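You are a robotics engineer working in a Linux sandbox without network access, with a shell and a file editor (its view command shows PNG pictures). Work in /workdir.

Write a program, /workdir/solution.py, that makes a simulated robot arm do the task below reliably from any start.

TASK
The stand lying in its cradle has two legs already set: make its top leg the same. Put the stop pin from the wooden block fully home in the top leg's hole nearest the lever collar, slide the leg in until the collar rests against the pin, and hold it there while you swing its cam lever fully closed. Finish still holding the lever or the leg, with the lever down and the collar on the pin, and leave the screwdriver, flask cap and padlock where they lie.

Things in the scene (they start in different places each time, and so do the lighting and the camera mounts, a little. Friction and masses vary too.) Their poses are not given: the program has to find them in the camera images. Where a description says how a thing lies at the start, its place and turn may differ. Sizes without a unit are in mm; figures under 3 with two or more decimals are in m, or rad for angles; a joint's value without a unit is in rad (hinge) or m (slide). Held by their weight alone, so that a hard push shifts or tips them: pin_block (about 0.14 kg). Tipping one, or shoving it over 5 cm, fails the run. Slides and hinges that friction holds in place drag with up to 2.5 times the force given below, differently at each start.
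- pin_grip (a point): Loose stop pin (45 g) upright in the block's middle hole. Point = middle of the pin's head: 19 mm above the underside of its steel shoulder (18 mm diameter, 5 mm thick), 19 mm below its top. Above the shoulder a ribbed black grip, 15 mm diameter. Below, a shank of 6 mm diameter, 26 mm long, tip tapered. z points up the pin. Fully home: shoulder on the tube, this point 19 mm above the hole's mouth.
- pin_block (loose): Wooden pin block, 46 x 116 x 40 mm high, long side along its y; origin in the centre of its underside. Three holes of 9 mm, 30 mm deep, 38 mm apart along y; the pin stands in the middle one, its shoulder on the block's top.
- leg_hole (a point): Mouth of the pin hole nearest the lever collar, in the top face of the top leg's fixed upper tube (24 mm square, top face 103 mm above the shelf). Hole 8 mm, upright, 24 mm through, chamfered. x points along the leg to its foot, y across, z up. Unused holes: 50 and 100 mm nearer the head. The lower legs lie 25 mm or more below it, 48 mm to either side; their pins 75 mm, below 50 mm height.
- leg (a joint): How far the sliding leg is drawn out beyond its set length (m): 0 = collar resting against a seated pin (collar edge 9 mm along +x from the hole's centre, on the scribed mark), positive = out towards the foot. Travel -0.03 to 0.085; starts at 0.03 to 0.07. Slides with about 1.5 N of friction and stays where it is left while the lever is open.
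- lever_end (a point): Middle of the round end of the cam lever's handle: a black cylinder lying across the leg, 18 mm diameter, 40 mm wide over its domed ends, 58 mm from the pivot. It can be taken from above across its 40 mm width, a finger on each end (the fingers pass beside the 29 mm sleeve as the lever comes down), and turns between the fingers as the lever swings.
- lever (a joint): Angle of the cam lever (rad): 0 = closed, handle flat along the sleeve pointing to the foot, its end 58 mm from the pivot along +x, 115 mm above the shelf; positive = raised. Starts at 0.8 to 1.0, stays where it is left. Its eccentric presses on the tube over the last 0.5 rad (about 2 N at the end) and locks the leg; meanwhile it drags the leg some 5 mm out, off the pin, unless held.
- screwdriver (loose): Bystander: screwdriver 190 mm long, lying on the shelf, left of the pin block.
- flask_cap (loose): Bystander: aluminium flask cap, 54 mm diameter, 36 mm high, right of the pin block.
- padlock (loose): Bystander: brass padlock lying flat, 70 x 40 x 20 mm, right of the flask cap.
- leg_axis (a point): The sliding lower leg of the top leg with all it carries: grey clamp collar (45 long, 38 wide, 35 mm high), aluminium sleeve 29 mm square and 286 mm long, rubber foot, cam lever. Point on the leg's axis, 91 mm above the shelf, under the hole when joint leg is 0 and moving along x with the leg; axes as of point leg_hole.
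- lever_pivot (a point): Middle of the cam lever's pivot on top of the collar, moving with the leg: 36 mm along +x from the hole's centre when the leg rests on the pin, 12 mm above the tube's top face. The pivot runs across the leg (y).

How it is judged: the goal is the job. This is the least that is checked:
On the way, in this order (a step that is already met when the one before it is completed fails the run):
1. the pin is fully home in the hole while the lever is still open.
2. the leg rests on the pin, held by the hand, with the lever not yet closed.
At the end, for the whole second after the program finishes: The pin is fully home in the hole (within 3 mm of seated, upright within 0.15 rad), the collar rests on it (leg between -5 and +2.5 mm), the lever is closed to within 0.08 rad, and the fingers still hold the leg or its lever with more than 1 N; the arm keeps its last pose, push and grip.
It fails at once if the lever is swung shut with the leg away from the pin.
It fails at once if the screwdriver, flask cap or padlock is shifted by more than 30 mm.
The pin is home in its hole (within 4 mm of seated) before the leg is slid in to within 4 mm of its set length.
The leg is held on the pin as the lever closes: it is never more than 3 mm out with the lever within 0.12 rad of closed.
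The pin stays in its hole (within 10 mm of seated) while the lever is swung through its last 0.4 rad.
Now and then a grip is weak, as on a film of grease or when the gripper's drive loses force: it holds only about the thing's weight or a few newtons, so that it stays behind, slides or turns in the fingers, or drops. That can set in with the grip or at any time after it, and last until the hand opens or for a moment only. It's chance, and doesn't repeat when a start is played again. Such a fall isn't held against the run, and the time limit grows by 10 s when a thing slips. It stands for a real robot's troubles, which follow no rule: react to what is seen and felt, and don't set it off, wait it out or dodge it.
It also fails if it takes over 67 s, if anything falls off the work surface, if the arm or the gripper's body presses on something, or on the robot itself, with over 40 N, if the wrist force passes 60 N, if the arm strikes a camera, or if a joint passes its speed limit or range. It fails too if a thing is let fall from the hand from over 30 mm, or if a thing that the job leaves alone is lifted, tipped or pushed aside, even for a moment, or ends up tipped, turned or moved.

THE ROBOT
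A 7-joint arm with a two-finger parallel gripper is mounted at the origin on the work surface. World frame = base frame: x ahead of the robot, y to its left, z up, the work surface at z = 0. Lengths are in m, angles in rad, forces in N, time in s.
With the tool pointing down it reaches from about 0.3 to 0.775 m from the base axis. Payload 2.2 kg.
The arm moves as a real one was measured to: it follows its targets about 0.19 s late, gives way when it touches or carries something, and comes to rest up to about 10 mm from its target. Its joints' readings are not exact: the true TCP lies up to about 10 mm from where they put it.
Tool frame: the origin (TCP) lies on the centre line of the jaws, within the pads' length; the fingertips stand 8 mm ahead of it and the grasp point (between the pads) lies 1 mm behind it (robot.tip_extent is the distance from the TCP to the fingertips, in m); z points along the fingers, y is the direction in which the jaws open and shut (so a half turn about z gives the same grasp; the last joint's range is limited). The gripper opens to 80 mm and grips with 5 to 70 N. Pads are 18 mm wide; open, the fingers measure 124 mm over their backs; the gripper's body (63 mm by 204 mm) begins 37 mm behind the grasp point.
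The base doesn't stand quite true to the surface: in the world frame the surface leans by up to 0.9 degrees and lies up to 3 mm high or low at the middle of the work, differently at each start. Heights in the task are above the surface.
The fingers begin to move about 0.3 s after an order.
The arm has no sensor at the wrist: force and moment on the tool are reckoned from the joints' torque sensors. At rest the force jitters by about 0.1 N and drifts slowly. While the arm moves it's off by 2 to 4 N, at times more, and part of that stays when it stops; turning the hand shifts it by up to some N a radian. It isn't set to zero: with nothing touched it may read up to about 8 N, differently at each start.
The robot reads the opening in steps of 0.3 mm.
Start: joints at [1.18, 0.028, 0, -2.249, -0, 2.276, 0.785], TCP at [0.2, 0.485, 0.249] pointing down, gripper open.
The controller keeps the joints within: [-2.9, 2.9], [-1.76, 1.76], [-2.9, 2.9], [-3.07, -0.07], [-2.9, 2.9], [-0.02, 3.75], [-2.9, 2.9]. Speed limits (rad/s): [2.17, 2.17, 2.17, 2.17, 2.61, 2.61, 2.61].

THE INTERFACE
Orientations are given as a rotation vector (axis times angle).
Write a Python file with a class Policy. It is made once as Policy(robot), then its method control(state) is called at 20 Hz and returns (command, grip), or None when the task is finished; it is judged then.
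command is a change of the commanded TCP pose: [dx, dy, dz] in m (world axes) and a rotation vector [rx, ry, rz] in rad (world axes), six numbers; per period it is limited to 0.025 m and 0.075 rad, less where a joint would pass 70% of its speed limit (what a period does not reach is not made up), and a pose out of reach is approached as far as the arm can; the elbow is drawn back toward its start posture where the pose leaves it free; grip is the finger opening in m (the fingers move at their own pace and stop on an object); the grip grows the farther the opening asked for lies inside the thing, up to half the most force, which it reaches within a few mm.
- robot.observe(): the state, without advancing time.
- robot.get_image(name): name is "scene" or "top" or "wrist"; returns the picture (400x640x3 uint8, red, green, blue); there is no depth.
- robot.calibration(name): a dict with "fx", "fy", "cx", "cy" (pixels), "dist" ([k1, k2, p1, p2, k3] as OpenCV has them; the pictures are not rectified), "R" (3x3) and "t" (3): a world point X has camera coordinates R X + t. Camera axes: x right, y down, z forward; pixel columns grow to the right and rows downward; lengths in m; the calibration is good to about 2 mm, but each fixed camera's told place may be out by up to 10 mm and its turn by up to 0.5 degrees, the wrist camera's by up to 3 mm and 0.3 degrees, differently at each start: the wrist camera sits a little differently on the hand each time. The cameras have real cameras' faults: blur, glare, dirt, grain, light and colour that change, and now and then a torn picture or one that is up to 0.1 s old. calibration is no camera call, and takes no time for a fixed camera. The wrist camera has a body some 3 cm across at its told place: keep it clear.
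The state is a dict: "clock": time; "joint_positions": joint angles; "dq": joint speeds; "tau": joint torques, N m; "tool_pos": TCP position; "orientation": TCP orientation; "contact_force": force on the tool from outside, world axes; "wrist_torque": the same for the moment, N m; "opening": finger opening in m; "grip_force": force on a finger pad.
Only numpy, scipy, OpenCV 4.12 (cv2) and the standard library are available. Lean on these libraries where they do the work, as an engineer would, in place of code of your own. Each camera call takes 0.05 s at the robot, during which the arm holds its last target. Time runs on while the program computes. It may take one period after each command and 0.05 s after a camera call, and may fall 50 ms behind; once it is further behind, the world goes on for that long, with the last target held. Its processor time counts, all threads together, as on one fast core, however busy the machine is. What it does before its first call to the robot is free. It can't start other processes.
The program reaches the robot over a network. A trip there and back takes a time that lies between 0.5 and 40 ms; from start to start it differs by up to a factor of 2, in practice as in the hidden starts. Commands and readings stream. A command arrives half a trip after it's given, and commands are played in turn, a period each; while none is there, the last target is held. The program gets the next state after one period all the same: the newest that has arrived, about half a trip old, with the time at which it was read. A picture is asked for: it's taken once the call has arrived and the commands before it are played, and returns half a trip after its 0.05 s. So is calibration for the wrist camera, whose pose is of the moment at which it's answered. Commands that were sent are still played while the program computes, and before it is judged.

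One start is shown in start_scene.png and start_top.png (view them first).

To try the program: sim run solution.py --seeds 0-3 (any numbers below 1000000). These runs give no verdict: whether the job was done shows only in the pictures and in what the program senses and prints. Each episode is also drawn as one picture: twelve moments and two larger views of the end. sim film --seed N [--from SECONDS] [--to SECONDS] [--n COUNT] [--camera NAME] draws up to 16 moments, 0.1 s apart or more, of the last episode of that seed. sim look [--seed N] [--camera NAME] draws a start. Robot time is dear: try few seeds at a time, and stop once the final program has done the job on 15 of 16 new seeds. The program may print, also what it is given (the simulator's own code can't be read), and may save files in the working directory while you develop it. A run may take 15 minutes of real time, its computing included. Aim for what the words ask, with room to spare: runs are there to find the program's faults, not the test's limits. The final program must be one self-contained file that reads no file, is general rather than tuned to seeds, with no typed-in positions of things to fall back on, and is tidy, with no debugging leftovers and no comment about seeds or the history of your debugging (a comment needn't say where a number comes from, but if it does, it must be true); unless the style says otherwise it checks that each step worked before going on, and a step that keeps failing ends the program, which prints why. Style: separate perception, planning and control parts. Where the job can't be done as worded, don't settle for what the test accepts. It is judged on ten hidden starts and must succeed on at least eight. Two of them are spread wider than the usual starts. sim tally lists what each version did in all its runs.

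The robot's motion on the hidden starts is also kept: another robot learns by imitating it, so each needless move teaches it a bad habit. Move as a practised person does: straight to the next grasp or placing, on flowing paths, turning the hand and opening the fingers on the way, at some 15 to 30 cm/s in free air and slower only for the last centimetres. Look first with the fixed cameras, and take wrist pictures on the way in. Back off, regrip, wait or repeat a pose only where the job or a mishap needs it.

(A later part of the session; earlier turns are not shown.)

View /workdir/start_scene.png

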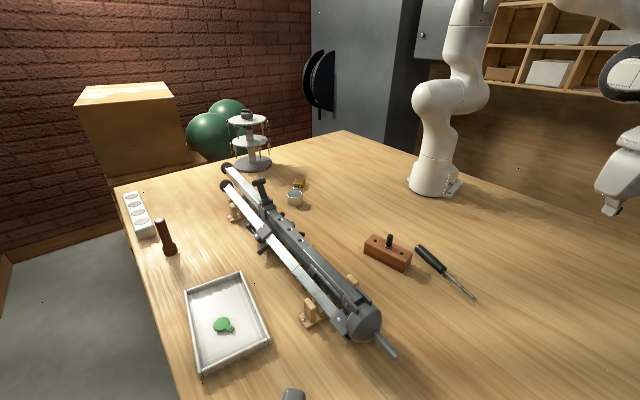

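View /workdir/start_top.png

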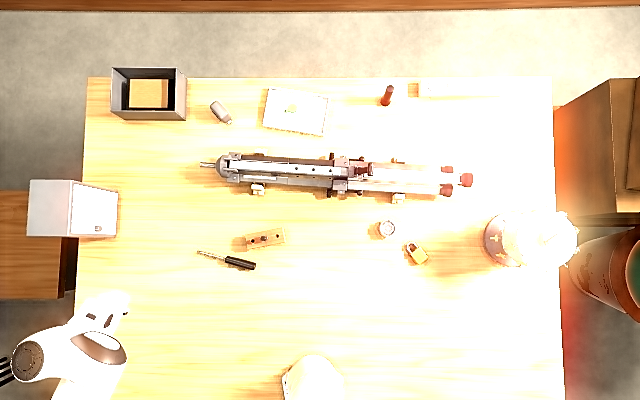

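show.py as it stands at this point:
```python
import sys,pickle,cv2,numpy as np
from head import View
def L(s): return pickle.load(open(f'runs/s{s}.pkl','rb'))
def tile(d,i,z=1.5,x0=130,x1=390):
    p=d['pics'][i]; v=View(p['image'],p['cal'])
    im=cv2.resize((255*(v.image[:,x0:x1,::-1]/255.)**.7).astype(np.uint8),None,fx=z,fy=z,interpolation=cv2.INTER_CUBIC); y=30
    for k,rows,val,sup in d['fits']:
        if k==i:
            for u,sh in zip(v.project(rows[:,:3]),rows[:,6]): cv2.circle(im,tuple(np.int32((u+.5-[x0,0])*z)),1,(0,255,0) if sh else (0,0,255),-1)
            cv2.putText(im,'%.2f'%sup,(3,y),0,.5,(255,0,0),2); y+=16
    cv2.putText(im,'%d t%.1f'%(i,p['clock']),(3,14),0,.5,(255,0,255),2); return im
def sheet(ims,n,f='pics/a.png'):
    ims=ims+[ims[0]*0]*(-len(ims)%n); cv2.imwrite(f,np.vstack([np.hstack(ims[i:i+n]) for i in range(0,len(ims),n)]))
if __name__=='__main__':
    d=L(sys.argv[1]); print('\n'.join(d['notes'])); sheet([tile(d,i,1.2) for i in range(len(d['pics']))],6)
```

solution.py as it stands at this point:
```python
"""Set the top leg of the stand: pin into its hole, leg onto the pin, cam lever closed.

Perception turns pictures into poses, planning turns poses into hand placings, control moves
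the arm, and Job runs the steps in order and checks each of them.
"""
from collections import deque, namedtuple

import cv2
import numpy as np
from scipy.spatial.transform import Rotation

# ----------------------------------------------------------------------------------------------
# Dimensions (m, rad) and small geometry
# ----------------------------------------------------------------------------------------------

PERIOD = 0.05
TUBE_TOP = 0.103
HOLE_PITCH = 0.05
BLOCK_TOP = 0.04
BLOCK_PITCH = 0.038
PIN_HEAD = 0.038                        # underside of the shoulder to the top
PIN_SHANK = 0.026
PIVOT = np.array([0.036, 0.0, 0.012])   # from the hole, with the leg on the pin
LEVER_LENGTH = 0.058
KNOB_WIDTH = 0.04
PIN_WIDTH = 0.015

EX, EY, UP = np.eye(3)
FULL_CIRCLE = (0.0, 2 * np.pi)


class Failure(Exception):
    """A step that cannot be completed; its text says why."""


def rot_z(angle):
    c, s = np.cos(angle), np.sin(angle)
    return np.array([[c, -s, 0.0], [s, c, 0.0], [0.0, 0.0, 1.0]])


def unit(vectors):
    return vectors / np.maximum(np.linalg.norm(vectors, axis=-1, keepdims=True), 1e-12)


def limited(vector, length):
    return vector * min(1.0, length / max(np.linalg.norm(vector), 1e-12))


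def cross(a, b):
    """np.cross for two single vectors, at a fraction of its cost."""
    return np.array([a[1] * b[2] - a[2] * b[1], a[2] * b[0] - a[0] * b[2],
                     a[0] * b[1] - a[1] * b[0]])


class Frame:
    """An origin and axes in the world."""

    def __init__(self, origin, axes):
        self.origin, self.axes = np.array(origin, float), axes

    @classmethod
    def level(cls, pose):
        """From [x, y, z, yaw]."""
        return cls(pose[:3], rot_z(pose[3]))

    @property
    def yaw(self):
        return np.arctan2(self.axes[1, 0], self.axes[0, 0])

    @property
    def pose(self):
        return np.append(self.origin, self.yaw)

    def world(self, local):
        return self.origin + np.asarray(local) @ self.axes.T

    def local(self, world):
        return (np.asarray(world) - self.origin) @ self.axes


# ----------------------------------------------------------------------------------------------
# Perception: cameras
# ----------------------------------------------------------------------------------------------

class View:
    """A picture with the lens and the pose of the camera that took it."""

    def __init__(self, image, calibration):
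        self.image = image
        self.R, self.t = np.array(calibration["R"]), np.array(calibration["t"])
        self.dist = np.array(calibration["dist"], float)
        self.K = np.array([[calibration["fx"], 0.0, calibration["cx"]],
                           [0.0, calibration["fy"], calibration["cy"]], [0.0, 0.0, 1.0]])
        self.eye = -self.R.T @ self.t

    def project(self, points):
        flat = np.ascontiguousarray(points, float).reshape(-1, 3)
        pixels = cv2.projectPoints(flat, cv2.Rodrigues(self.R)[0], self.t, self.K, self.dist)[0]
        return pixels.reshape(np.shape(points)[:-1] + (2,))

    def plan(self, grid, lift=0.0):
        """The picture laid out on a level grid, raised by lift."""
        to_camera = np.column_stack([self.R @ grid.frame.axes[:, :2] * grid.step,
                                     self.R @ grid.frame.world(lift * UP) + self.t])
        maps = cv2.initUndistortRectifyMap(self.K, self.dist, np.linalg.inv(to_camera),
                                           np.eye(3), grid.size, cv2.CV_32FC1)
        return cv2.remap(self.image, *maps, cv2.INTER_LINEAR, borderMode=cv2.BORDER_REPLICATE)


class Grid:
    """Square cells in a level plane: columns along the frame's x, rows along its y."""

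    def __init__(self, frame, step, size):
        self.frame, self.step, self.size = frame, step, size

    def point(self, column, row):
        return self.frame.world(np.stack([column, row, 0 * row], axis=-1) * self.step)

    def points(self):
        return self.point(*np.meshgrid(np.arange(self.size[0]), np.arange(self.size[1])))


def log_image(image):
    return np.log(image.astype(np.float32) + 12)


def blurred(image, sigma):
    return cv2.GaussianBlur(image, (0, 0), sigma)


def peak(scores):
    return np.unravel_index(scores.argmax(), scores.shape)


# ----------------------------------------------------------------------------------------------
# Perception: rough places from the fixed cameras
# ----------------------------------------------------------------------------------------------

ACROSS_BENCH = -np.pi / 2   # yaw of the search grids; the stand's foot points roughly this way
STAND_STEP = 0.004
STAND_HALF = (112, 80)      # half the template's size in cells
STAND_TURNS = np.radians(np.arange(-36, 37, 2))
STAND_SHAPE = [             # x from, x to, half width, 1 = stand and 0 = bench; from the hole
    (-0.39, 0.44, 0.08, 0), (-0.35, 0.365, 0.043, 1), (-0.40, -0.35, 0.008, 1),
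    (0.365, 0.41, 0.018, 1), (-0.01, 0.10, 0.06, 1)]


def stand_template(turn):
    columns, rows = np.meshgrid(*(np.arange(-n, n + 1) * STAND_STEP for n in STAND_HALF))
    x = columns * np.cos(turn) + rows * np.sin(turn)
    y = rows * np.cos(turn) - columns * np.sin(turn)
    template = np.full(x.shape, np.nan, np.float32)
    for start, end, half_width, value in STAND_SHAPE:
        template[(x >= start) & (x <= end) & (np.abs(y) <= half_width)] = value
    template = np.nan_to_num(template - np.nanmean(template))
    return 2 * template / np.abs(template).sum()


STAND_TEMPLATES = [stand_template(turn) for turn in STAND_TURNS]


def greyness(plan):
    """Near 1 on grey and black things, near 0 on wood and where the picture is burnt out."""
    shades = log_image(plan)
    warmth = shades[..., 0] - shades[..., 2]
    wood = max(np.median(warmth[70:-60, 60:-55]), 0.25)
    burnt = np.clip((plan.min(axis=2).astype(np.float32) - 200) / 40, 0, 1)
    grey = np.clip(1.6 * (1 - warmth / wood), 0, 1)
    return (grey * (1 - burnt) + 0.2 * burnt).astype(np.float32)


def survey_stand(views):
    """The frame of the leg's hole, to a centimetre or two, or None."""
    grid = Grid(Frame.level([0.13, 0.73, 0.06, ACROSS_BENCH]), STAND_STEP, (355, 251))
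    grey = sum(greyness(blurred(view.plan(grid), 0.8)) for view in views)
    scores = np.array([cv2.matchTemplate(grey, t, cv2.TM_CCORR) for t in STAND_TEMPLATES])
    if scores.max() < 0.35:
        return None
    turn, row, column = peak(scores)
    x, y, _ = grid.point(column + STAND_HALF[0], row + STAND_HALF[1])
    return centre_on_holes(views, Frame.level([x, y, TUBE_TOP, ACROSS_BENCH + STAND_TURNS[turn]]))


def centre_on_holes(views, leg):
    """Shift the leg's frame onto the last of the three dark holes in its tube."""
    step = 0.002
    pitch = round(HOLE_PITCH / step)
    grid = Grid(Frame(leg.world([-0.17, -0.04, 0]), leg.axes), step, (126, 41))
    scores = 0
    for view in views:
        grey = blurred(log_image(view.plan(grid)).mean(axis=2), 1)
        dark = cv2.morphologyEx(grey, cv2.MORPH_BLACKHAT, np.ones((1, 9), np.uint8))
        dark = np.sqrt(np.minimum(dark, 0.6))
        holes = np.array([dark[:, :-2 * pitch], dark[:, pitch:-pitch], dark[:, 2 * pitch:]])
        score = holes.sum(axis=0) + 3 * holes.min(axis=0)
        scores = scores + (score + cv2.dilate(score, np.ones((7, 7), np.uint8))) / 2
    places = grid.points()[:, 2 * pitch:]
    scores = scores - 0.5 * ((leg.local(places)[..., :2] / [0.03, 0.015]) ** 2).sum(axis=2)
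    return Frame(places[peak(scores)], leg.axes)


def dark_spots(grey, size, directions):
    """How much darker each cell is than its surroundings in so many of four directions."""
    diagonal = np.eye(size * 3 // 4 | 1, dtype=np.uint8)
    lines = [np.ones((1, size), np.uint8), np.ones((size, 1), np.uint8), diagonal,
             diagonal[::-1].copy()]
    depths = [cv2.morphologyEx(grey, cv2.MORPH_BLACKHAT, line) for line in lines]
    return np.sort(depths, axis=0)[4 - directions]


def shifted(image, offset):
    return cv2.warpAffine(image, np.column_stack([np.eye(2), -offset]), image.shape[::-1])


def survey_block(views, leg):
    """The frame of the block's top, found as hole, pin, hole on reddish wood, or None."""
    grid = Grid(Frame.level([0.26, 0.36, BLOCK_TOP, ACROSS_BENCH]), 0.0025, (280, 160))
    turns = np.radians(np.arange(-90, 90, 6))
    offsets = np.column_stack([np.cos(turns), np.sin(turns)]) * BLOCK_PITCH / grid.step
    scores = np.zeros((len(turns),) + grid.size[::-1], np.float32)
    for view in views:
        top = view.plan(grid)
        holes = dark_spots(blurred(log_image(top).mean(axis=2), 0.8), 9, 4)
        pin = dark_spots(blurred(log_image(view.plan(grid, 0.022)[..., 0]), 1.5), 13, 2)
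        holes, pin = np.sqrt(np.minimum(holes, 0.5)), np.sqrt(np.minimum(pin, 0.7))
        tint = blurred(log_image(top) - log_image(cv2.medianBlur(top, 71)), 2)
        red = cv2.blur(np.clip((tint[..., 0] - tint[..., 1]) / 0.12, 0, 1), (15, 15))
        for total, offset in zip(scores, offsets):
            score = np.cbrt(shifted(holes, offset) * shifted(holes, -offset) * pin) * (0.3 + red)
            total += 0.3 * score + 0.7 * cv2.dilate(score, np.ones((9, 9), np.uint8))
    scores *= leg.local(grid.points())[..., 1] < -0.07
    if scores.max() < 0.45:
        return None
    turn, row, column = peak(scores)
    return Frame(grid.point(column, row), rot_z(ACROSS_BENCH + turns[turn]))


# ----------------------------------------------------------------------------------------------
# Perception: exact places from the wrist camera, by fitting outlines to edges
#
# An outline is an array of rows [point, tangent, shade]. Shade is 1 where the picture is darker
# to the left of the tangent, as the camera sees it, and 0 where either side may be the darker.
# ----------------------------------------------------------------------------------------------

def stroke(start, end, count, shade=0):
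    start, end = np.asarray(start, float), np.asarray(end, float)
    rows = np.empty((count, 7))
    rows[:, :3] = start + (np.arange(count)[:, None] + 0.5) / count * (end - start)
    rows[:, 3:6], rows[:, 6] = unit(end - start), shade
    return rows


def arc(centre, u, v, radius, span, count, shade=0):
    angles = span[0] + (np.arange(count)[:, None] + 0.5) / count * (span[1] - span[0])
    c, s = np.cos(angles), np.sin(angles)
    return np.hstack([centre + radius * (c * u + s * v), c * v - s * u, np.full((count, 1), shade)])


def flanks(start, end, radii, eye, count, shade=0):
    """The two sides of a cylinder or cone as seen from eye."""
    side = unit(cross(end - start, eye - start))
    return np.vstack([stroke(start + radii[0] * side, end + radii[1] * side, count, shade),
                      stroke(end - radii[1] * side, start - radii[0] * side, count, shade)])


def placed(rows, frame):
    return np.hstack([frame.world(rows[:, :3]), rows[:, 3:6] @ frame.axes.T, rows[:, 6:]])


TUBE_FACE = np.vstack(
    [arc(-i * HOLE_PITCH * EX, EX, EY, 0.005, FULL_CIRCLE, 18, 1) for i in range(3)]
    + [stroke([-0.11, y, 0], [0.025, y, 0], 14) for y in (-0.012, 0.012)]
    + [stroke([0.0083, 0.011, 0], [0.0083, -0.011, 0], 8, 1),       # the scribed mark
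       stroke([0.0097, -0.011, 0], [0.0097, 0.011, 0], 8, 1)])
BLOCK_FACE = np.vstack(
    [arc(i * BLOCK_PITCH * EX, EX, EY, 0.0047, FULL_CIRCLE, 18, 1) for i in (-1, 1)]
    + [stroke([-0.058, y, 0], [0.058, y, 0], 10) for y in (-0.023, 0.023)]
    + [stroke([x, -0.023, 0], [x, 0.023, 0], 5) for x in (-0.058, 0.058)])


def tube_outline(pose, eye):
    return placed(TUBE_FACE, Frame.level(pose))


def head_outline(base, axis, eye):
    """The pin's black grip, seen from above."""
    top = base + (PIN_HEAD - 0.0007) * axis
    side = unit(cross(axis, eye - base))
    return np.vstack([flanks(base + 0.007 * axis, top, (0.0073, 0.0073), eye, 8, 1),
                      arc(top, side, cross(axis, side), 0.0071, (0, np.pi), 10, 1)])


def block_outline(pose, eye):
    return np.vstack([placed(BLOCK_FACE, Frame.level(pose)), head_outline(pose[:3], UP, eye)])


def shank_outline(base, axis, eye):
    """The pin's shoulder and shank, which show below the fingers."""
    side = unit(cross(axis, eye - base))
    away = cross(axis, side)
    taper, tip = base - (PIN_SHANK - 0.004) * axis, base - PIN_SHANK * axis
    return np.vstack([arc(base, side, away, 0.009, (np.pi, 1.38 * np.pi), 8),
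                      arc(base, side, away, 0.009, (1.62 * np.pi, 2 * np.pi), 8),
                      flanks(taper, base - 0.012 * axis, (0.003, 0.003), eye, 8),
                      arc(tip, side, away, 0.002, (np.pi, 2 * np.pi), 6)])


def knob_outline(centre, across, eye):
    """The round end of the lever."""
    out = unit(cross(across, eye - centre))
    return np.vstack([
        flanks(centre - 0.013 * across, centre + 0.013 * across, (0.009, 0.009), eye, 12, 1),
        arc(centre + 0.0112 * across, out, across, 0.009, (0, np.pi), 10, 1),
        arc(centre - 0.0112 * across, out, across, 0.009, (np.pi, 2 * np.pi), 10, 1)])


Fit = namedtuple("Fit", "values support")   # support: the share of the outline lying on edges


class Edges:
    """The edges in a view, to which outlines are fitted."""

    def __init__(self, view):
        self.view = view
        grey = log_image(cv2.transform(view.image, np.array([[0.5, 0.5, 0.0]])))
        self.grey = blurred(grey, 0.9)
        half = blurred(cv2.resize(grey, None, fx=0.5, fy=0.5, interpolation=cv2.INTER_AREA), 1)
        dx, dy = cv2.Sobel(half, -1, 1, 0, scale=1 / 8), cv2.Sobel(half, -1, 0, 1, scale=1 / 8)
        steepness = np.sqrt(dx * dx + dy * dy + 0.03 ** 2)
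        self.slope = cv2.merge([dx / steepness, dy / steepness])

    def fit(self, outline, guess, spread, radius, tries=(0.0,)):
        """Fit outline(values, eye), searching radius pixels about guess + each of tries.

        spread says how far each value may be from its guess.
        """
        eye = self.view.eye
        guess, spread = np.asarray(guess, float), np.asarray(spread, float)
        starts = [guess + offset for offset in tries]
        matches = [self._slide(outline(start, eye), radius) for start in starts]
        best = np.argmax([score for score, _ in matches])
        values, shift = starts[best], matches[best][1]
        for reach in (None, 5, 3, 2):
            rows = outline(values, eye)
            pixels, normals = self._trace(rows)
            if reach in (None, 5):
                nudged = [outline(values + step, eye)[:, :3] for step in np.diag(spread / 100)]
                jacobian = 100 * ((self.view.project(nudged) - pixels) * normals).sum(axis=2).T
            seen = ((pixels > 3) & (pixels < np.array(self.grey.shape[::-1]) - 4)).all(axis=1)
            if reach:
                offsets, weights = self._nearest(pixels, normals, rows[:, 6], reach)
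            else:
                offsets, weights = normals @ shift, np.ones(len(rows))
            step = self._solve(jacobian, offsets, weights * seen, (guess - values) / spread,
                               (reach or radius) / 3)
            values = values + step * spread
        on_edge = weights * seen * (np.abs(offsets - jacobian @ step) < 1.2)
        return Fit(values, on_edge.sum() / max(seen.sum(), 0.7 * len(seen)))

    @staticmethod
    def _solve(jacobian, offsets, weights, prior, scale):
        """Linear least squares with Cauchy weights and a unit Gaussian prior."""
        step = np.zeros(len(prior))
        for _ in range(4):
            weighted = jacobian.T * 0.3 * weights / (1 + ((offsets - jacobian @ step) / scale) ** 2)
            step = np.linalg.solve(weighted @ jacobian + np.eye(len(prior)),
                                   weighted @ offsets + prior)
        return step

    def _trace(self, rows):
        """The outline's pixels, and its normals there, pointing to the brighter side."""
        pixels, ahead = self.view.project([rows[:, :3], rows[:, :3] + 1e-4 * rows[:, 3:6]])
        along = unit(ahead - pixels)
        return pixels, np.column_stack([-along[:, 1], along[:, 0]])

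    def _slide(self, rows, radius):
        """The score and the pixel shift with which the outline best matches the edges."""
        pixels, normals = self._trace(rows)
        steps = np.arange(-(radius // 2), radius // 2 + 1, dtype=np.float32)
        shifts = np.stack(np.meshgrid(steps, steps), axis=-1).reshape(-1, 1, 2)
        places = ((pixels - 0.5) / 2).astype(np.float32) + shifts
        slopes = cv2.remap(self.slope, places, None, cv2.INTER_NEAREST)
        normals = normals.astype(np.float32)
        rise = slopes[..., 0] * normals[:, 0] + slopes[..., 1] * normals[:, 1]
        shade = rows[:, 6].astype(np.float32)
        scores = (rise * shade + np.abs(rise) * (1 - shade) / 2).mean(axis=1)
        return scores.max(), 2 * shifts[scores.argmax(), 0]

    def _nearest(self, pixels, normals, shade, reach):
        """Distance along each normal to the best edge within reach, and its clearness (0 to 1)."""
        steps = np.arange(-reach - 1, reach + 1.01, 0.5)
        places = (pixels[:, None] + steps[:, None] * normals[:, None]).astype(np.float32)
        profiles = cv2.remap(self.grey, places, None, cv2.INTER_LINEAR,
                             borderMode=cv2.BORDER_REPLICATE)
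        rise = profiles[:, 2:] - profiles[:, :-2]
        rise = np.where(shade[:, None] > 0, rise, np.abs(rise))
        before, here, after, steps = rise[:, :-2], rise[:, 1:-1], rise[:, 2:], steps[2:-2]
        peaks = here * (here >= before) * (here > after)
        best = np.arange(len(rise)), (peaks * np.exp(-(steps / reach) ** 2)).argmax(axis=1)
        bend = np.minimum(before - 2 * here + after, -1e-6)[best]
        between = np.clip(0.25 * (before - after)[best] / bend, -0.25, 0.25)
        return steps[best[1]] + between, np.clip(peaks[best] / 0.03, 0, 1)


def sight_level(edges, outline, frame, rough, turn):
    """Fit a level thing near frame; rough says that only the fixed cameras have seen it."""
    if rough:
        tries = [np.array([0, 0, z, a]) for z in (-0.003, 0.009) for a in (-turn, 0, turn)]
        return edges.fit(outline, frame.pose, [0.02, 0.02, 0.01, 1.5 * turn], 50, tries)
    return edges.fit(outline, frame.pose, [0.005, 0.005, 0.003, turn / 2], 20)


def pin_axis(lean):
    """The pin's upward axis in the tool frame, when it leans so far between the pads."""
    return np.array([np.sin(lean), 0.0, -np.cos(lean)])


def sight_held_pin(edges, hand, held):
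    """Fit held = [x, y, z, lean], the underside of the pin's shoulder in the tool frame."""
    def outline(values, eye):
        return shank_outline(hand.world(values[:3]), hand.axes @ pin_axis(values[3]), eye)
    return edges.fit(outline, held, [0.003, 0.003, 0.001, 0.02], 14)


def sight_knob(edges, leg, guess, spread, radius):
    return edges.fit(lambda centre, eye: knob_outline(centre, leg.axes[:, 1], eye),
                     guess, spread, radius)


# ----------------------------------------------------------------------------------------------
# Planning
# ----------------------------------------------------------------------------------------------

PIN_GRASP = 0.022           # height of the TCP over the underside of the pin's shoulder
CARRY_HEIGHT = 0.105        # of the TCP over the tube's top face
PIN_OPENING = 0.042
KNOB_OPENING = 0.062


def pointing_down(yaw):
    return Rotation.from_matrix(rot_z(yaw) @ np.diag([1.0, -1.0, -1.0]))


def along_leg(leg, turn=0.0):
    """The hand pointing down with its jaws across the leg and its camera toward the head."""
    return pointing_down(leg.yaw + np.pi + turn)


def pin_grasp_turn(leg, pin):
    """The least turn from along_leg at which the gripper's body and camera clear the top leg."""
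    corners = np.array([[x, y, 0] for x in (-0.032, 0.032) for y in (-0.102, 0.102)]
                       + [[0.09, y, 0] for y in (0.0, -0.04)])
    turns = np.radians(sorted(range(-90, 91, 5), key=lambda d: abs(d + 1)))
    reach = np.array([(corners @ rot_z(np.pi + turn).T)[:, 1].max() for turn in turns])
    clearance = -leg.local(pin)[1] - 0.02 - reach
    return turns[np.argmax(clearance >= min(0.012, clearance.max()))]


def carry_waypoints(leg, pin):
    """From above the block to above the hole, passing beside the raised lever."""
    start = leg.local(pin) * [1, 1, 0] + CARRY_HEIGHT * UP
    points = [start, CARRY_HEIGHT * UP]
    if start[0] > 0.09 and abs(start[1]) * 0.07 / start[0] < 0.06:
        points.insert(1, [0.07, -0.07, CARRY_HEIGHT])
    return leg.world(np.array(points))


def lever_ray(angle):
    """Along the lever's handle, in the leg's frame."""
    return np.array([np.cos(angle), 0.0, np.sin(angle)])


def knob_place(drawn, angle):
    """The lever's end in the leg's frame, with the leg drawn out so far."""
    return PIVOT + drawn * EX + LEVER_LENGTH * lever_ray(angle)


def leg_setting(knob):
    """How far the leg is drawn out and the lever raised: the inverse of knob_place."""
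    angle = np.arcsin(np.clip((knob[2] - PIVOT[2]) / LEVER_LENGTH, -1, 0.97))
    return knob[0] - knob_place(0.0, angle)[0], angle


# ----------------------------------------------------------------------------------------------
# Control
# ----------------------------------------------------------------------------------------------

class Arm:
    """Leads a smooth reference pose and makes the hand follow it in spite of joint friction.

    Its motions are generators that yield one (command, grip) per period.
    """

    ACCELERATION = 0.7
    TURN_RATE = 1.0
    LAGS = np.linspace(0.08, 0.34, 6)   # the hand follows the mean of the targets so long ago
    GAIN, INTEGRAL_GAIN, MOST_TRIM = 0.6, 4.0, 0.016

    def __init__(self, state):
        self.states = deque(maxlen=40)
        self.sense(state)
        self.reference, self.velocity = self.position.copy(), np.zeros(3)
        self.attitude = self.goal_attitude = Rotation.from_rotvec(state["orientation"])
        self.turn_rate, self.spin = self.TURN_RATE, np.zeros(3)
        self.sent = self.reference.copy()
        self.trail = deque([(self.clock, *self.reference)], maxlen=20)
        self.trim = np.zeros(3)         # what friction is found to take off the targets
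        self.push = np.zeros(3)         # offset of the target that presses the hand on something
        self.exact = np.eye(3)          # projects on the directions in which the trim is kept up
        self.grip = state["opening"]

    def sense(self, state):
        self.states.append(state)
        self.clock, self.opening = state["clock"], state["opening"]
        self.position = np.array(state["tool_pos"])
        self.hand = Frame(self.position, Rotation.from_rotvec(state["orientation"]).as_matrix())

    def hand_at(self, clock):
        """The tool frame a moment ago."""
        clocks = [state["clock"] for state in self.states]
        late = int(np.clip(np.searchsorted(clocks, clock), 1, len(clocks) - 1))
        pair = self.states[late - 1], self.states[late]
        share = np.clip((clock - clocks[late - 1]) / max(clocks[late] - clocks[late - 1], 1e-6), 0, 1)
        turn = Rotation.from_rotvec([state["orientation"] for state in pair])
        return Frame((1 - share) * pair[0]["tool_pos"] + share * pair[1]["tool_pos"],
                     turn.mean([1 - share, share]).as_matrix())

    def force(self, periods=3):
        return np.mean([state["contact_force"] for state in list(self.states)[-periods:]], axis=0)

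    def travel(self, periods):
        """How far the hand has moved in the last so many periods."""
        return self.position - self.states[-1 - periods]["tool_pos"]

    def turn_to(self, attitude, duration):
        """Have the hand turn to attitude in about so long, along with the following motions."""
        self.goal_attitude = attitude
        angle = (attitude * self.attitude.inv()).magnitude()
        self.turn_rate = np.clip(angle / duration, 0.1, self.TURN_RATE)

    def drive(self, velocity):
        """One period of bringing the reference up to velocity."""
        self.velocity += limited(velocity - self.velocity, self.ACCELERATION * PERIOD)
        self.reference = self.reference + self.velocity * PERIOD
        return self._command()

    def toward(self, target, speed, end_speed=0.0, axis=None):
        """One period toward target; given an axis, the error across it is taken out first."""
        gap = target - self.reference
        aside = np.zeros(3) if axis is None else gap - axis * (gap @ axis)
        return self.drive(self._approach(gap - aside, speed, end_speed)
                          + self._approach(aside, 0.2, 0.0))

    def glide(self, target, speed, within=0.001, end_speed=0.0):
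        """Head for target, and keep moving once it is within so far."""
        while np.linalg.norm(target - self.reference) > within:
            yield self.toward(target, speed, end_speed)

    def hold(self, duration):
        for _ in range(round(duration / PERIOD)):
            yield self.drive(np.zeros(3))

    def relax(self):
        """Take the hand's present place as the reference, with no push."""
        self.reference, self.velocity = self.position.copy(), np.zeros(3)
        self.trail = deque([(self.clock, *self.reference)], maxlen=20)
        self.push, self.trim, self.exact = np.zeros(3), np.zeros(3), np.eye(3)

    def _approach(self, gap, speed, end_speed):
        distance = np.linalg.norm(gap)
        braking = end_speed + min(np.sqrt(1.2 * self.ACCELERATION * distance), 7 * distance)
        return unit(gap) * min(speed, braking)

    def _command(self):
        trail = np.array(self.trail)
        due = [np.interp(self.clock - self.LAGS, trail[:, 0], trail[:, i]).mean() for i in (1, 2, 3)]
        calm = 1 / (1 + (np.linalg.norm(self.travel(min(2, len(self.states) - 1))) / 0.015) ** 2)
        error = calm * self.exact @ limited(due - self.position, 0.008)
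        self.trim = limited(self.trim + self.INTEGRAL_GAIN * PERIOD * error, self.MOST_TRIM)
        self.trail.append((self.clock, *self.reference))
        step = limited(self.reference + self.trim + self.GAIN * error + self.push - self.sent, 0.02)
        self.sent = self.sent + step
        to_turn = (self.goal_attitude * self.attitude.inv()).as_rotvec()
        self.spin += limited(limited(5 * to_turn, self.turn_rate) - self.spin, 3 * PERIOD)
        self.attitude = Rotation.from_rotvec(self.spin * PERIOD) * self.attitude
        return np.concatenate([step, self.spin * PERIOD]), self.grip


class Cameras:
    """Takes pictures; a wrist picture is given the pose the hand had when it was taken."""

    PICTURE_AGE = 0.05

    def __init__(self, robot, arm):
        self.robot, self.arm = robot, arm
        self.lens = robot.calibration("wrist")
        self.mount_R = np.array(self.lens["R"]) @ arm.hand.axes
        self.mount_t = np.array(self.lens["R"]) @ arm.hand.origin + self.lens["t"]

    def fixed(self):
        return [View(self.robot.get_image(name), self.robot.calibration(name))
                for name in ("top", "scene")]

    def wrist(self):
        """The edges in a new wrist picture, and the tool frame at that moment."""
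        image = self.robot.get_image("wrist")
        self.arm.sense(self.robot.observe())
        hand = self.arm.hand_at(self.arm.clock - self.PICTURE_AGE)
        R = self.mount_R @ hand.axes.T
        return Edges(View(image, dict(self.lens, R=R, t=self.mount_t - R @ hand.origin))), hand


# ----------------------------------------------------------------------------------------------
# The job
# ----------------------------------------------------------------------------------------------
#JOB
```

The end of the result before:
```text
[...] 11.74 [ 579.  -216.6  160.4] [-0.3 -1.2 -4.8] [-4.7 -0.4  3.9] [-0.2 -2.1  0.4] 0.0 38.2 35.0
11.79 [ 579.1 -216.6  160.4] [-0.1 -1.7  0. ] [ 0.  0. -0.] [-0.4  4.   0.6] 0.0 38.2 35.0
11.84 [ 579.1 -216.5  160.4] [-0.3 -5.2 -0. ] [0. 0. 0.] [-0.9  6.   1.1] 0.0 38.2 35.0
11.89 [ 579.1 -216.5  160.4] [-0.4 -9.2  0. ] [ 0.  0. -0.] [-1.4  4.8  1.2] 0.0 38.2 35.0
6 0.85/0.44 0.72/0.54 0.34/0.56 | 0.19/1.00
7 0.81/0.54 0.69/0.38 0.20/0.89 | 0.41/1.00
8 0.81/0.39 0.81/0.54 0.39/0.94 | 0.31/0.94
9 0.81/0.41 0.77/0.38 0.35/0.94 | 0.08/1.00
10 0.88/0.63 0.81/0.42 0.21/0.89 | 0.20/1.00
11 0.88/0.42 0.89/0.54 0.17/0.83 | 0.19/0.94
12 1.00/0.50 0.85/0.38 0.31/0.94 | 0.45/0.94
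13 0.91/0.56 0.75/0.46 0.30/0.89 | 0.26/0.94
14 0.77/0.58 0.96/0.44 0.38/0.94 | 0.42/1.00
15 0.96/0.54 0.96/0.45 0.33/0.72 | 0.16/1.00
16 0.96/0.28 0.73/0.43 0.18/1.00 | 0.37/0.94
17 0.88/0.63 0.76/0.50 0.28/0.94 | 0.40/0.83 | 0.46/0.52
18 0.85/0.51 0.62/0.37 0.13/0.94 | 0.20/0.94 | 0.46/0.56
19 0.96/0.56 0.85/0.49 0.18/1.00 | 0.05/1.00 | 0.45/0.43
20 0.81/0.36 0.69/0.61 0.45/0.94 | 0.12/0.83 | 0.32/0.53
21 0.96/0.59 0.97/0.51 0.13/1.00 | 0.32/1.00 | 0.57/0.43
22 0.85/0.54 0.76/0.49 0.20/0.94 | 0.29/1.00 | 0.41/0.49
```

```bash
cd /workdir; python3 - <<'E'
s=open('head.py').read()
def rep(a,b,new):
    global s
    i=s.index(a); j=s.index(b,i); s=s[:i]+new+s[j:]
def sub(a,b):
    global s
    assert a in s,a
    s=s.replace(a,b)
rep('def sight_level','def sight_knob','''def sight_level(edges, outline, frame, turn, rough):
    """Fit a level thing near frame; rough says that only the fixed cameras have seen it."""
    spread = [0.02, 0.02, 0.01, 1.5 * turn]
    if not rough:
        return edges.fit(outline, frame.pose, spread, (24, 24))
    tries = [np.array([0, 0, z, a]) for z in (-0.003, 0.009) for a in (-turn, 0, turn)]
    return edges.fit(outline, frame.pose, spread, (48, 48), tries)


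def sight_block(edges, block, rough):
    return sight_level(edges, block_outline, block, 0.1, rough)


def sight_tube(edges, leg, rough):
    """Fit the leg's frame, making sure at first that it is not a hole too far either way."""
    fit = sight_level(edges, tube_outline, leg, 0.03, rough)
    if rough:
        found = Frame.level(fit.values)
        for shift in (-HOLE_PITCH, HOLE_PITCH):
            other = sight_level(edges, tube_outline, Frame(found.world(shift * EX), found.axes),
                                0.03, False)
            if other.support > fit.support + 0.08:
                fit = other
    return fit


def pin_stands_in(edges, mouth):
    """Whether this hole looks more like holding the pin than like being empty."""
    def rim_outline(centre, eye):
        return arc(centre, EX, EY, 0.0049, FULL_CIRCLE, 18, 1)

    head, rim = (edges.fit(outline, mouth, [0.002, 0.002, 0.001], (6, 6)).support
                 for outline in (head_outline, rim_outline))
    return head > rim - 0.2


''')
rep('def head_outline','def block_outline','''def head_outline(base, eye):
    """The black grip of the upright pin, seen from above."""
    top = base + (PIN_HEAD - 0.0007) * UP
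    side = unit(cross(UP, eye - base))
    return np.vstack([flanks(base + 0.007 * UP, top, 0.0073, eye, 8, 1),
                      arc(top, side, cross(UP, side), 0.0071, (0, np.pi), 10, 1)])


''')
sub("head_outline(pose[:3], UP, eye)","head_outline(pose[:3], eye)")
rep('def flanks','def placed','''def flanks(start, end, radius, eye, count, shade=0):
    """The two sides of a cylinder as seen from eye."""
    side = radius * unit(cross(end - start, eye - start))
    return np.vstack([stroke(start + side, end + side, count, shade),
                      stroke(end - side, start - side, count, shade)])


''')
sub("(0.003, 0.003), eye","0.003, eye"); sub("(0.0093, 0.0093), eye","0.0093, eye")
sub('''    fits = [edges.fit(outline, [drawn, -0.002, 0.0, angle], [0.02, 0.005, 0.0015, 0.05], 70)
            for angle in angles]''','''    fits = [edges.fit(outline, [drawn, 0.0, 0.0, angle], [0.02, 0.005, 0.0015, 0.05], (20, 80))
            for angle in angles]''')
sub('searching radius pixels about guess + each of tries.','searching (columns, rows) pixels about guess + each of tries.')
sub("def fit(self, outline, guess, spread, radius,","def fit(self, outline, guess, spread, search,")
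sub("outline(start, eye), radius)","outline(start, eye), search)"); sub("(reach or radius) / 3","(reach or max(search)) / 3")
sub("def _slide(self, rows, radius)","def _slide(self, rows, search)")
sub('''        steps = np.arange(-(radius // 2), radius // 2 + 1, dtype=np.float32)
        shifts = np.stack(np.meshgrid(steps, steps), axis=-1).reshape(-1, 1, 2)''','''        steps = [np.arange(-(n // 2), n // 2 + 1, dtype=np.float32) for n in search]
        shifts = np.stack(np.meshgrid(*steps), axis=-1).reshape(-1, 1, 2)''')
rep('    SLIPS = [','    @staticmethod\n    def base_and','''    SLIDES = (-0.008, 0.0, 0.008, 0.016)    # the ribs repeat, so each pitch gets a fit of its own
    SLIPS = [np.array([0, 0, slide, lean]) for slide in (-0.002, 0.002)
             for lean in (-0.3, -0.15, 0, 0.15, 0.3)]

    def __init__(self, base):
        self.values = np.append(base, 0.0)
        self.support = None

''')
rep('    def update(self, edges, hand','class LeverArc','''    def update(self, edges, hand, with_shank=True):
        """Correct the values from a wrist picture."""
        def outline(values, eye):
            base, axis = self.base_and_axis(values)
            return held_pin_outline(hand.world(base), hand.axes @ axis, eye, with_shank)

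        first = self.support is None
        if first:
            fit = edges.fit(outline, self.values, [0.002, 0.003, 0.0007, 0.02], (16, 8))
        else:
            fit = edges.fit(outline, self.values, [0.0007, 0.0007, 0.001, 0.02], (4, 4))
        share = 1.0 if first else 0.5
        if fit.support < 0.68:
            slips = [edges.fit(outline, self.values + [0, 0, slide, 0], [0.001, 0.002, 0.003, 0.1],
                               (14 if first else 4, 6), self.SLIPS) for slide in self.SLIDES]
            slipped = max(slips, key=lambda slip: slip.support)
            if slipped.support > max(fit.support + 0.08, 0.45):
                fit, share = slipped, 1.0
        if fit.support > 0.35:
            self.values = self.values + share * (fit.values - self.values)
            self.support = fit.support


''')
sub('''        lead = (self.FRICTION @ (self.heading @ base) + self.DRAG @ (self.velocity @ base)
''','''        lead = (self.FRICTION @ (self.heading @ base) * (0.5 + share / 1.2)
                + self.DRAG @ (self.velocity @ base)
''')
sub("Frame.level([0.13, 0.73, 0.06, ACROSS_BENCH]), STAND_STEP, (355, 251))","Frame.level([0.13, 0.79, 0.06, ACROSS_BENCH]), STAND_STEP, (375, 251))")
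sub("warmth[70:-60, 60:-55]","warmth[70:-60, 75:-60]"); sub("[..., 1] < -0.07","[..., 1] < -0.06")
open('head.py','w').write(s)
E
cat > th.py <<'E'
from show import *
from head import *
import time
np.set_printoptions(precision=1,suppress=True,linewidth=200)
_fit=Edges.fit; sup=[]
def fit(self,o,*a,**k):
    f=_fit(self,o,*a,**k); sup.append(f.support); return f
Edges.fit=fit
for s in range(3,23):
    d=L(s); b=[f[2] for f in d['fits'] if len(f[1])==92][-1]; h=Frame.level([f[2] for f in d['fits'] if len(f[1])==len(TUBE_FACE)][-1])
    l=[l for l in d['log'] if l['grip_force']>30][1]; pin=HeldPin(Frame(l['tool_pos'],Rotation.from_rotvec(l['orientation']).as_matrix()).local(b[:3])*[1,0,1]); o=[]
    for i in (3,4,5,6,7):
        p=d['pics'][i]; e=Edges(View(p['image'],p['cal'])); sup.clear(); t=time.time(); pin.update(e,Frame(*p['hand']),i<7)
        o.append('%s %.2f/%.2f %dms'%(pin.values*[1e3,1e3,1e3,100],sup[0],max(sup[1:]+[0]),(time.time()-t)*1e3))
    p=d['pics'][4]; e=Edges(View(p['image'],p['cal'])); t=time.time()
    r=[h.local(sight_tube(e,Frame(h.world([x,.008,0]),h.axes),True).values[:3])[0]*1e3 for x in(-.055,0,.05)]
    print(s,*o,np.array(r),'%dms'%((time.time()-t)*333))
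E
python3 th.py
```

```text
3 [ 0.5  0.5 22.7  0.5] 0.72/0.00 5ms [ 0.5  0.5 22.7  0.4] 0.73/0.00 4ms [ 0.5  0.5 22.7  0.4] 0.77/0.00 5ms [ 0.5  0.5 22.7  0.5] 0.75/0.00 4ms [ 0.5  0.5 22.7  0.2] 0.65/0.67 29ms [-49.5   0.4   0.4] 34ms
4 [ 0.4  0.3 22.2 -0.1] 0.62/0.63 39ms [ 0.4  0.4 22.3 -0.5] 0.80/0.00 4ms [ 0.4  0.4 22.3 -0.4] 0.77/0.00 4ms [ 0.4  0.4 22.3 -0.1] 0.77/0.00 4ms [ 0.4  0.3 22.3 -0.1] 0.73/0.00 3ms [-0.8 -0.8 -0.9] 36ms
5 [ 1.8  1.2 20.7 -0.2] 0.70/0.00 5ms [ 1.9  1.2 20.7 -0.2] 0.73/0.00 4ms [ 1.9  1.1 20.6 -0.2] 0.74/0.00 4ms [ 1.9  1.1 20.6 -0. ] 0.73/0.00 4ms [ 1.6  1.1 20.2 -0.6] 0.76/0.00 3ms [-0.8  0.3 -3.8] 27ms
6 [ 1.4  0.7 21.9  0.2] 0.51/0.52 39ms [ 1.5  0.5 21.9  0.4] 0.43/0.43 34ms [ 1.4  0.5 21.9  0.1] 0.42/0.43 34ms [ 1.4  0.5 21.7 -0.3] 0.50/0.49 34ms [ 1.3  0.8 21.8 -0.6] 0.64/0.69 28ms [0.5 0.5 0.3] 37ms
7 [ 1.4 -0.2 20.6 -0.3] 0.72/0.00 4ms [ 1.6 -0.3 20.6 -0.9] 0.60/0.64 34ms [ 1.6 -0.3 20.6 -1.1] 0.65/0.67 34ms [ 1.7 -0.3 20.6 -1.3] 0.68/0.72 33ms [ 1.7 -0.3 20.6 -1.5] 0.58/0.58 27ms [0.2 0.2 0.2] 27ms
8 [ 3.3 -0.4 21.9  1.8] 0.71/0.00 5ms [ 3.3 -0.3 21.9  1.6] 0.61/0.63 35ms [ 3.4 -0.3 21.9  1.6] 0.55/0.56 35ms [ 3.3 -0.4 21.9  1.9] 0.59/0.62 36ms [ 3.4 -0.5 21.9  1.3] 0.63/0.65 29ms [1.4 1.4 1.2] 38ms
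9 [ 1.3  1.9 22.   1. ] 0.54/0.52 39ms [ 1.4  1.8 22.   1.1] 0.50/0.51 35ms [ 1.4  1.7 22.1  1.5] 0.51/0.48 34ms [ 1.4  1.7 22.1  1.5] 0.53/0.49 35ms [ 1.4  2.  22.2  1.2] 0.51/0.48 29ms [1.3 1.3 1.3] 28ms
10 [ 1.6 -1.2 21.7  0.1] 0.75/0.00 4ms [ 1.7 -1.3 21.7 -0.2] 0.84/0.00 4ms [ 1.7 -1.3 21.7 -0.4] 0.85/0.00 4ms [ 1.7 -1.3 21.7 -0.4] 0.82/0.00 4ms [ 1.7 -1.2 21.6 -0.7] 0.72/0.00 3ms [0.1 0.1 0.2] 38ms
11 [ 0.1  0.9 21.3 -0.3] 0.76/0.00 5ms [ 0.2  0.9 21.3 -0.9] 0.58/0.57 36ms [ 0.3  1.  21.2 -1.2] 0.58/0.55 35ms [ 0.3  0.9 21.2 -1.7] 0.53/0.52 35ms [ 0.3  1.  21.2 -1.6] 0.61/0.61 28ms [-0.6  0.9 -0.7] 27ms
12 [ 1.8  0.5 21.3  0.6] 0.68/0.73 40ms [ 1.9  0.5 21.4  0.4] 0.66/0.68 36ms [ 1.9  0.5 21.4  0.6] 0.65/0.62 36ms [ 1.9  0.4 21.4  0.8] 0.62/0.63 36ms [ 1.9  0.4 21.4  0.7] 0.70/0.00 3ms [0.2 0.2 0.2] 35ms
13 [ 1.   1.4 21.7  0.5] 0.55/0.59 39ms [ 1.   1.4 21.8  0.7] 0.61/0.60 35ms [ 1.1  1.2 21.9  0.4] 0.50/0.49 35ms [ 1.1  1.2 21.9  0.4] 0.51/0.50 35ms [ 1.   1.6 21.9  0.6] 0.61/0.57 28ms [0.8 1.  0.9] 27ms
14 [ 1.9  1.7 22.2  2.2] 0.68/0.68 39ms [ 1.9  1.7 22.3  2.8] 0.69/0.00 4ms [ 1.9  1.6 22.4  2.4] 0.62/0.63 36ms [ 1.9  1.5 22.4  3. ] 0.69/0.00 4ms [ 1.8  1.5 22.5  3.1] 0.54/0.58 28ms [-1.3 -1.1 -1.1] 34ms
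15 [ 1.1 -2.1 21.  -0. ] 0.69/0.00 5ms [ 1.1 -2.1 21.   0.1] 0.58/0.57 35ms [ 1.1 -2.2 20.9  0.1] 0.52/0.51 35ms [ 1.1 -2.2 21.  -0.2] 0.53/0.56 35ms [ 1.1 -2.  21.  -0.2] 0.47/0.39 29ms [-49.5   0.5   0.8] 30ms
16 [ 0.7 -0.1 22.   0.5] 0.66/0.72 38ms [ 0.7 -0.1 22.1  0.3] 0.74/0.00 4ms [ 0.8  0.  22.1  0.2] 0.63/0.64 34ms [ 0.8  0.  22.1  0.4] 0.75/0.00 4ms [ 0.7 -0.1 22.1  0.6] 0.68/0.00 3ms [ 0.8  0.7 50.5] 32ms
17 [ 1.8  0.3 18.9  1.7] 0.75/0.00 4ms [ 1.9  0.2 18.9  1.4] 0.53/0.50 35ms [ 1.9  0.2 18.9  1.5] 0.51/0.53 35ms [ 1.9  0.1 18.9  1.8] 0.64/0.67 35ms [ 1.9  0.1 18.9  1.8] 0.56/0.55 28ms [-0.8 -0.7 -0.8] 27ms
18 [ 0.1  0.4 21.4 -0.3] 0.61/0.62 38ms [ 0.1  0.4 21.4 -0.4] 0.57/0.57 34ms [ 0.1  0.4 21.3 -0.5] 0.62/0.61 34ms [ 0.1  0.4 21.3 -0.5] 0.62/0.62 34ms [ 0.1  0.7 21.3 -1.1] 0.53/0.53 28ms [-49.7   0.2   0.2] 27ms
19 [ 0.5 -0.7 21.  -0.3] 0.70/0.00 4ms [ 0.5 -0.8 21.  -0.8] 0.58/0.55 34ms [ 0.6 -0.8 20.9 -0.6] 0.58/0.61 34ms [ 0.6 -0.9 20.9 -0.6] 0.63/0.62 34ms [ 0.4 -0.8 21.5 -5.5] 0.52/0.60 27ms [-0.   0.  -0.4] 26ms
20 [-0.7  0.1 30.   1.1] 0.53/0.69 38ms [-0.6  0.1 30.   0.9] 0.55/0.55 34ms [-0.6  0.1 30.   1.1] 0.62/0.60 34ms [-0.6  0.1 30.   1. ] 0.62/0.67 34ms [-0.6  0.2 30.   0.6] 0.65/0.64 27ms [-0.  -0.   1.2] 27ms
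21 [ 0.5  0.8 20.7  1.4] 0.73/0.00 4ms [ 0.6  0.6 20.7  1.4] 0.65/0.69 34ms [ 0.6  0.6 20.7  1.5] 0.72/0.00 4ms [ 0.6  0.6 20.6  1.6] 0.67/0.69 34ms [ 0.6  0.4 20.7  1.5] 0.61/0.62 28ms [0.7 0.7 0.8] 26ms
22 [-1.2  0.5 23.9 -0.5] 0.40/0.73 38ms [-1.1  0.7 23.9 -0.8] 0.68/0.66 34ms [-1.   0.5 23.8 -1. ] 0.70/0.00 4ms [-1.   0.5 23.9 -0.6] 0.77/0.00 4ms [-1.1  0.4 23.9 -0.4] 0.73/0.00 3ms [-0.   0.  -0.1] 26ms
```

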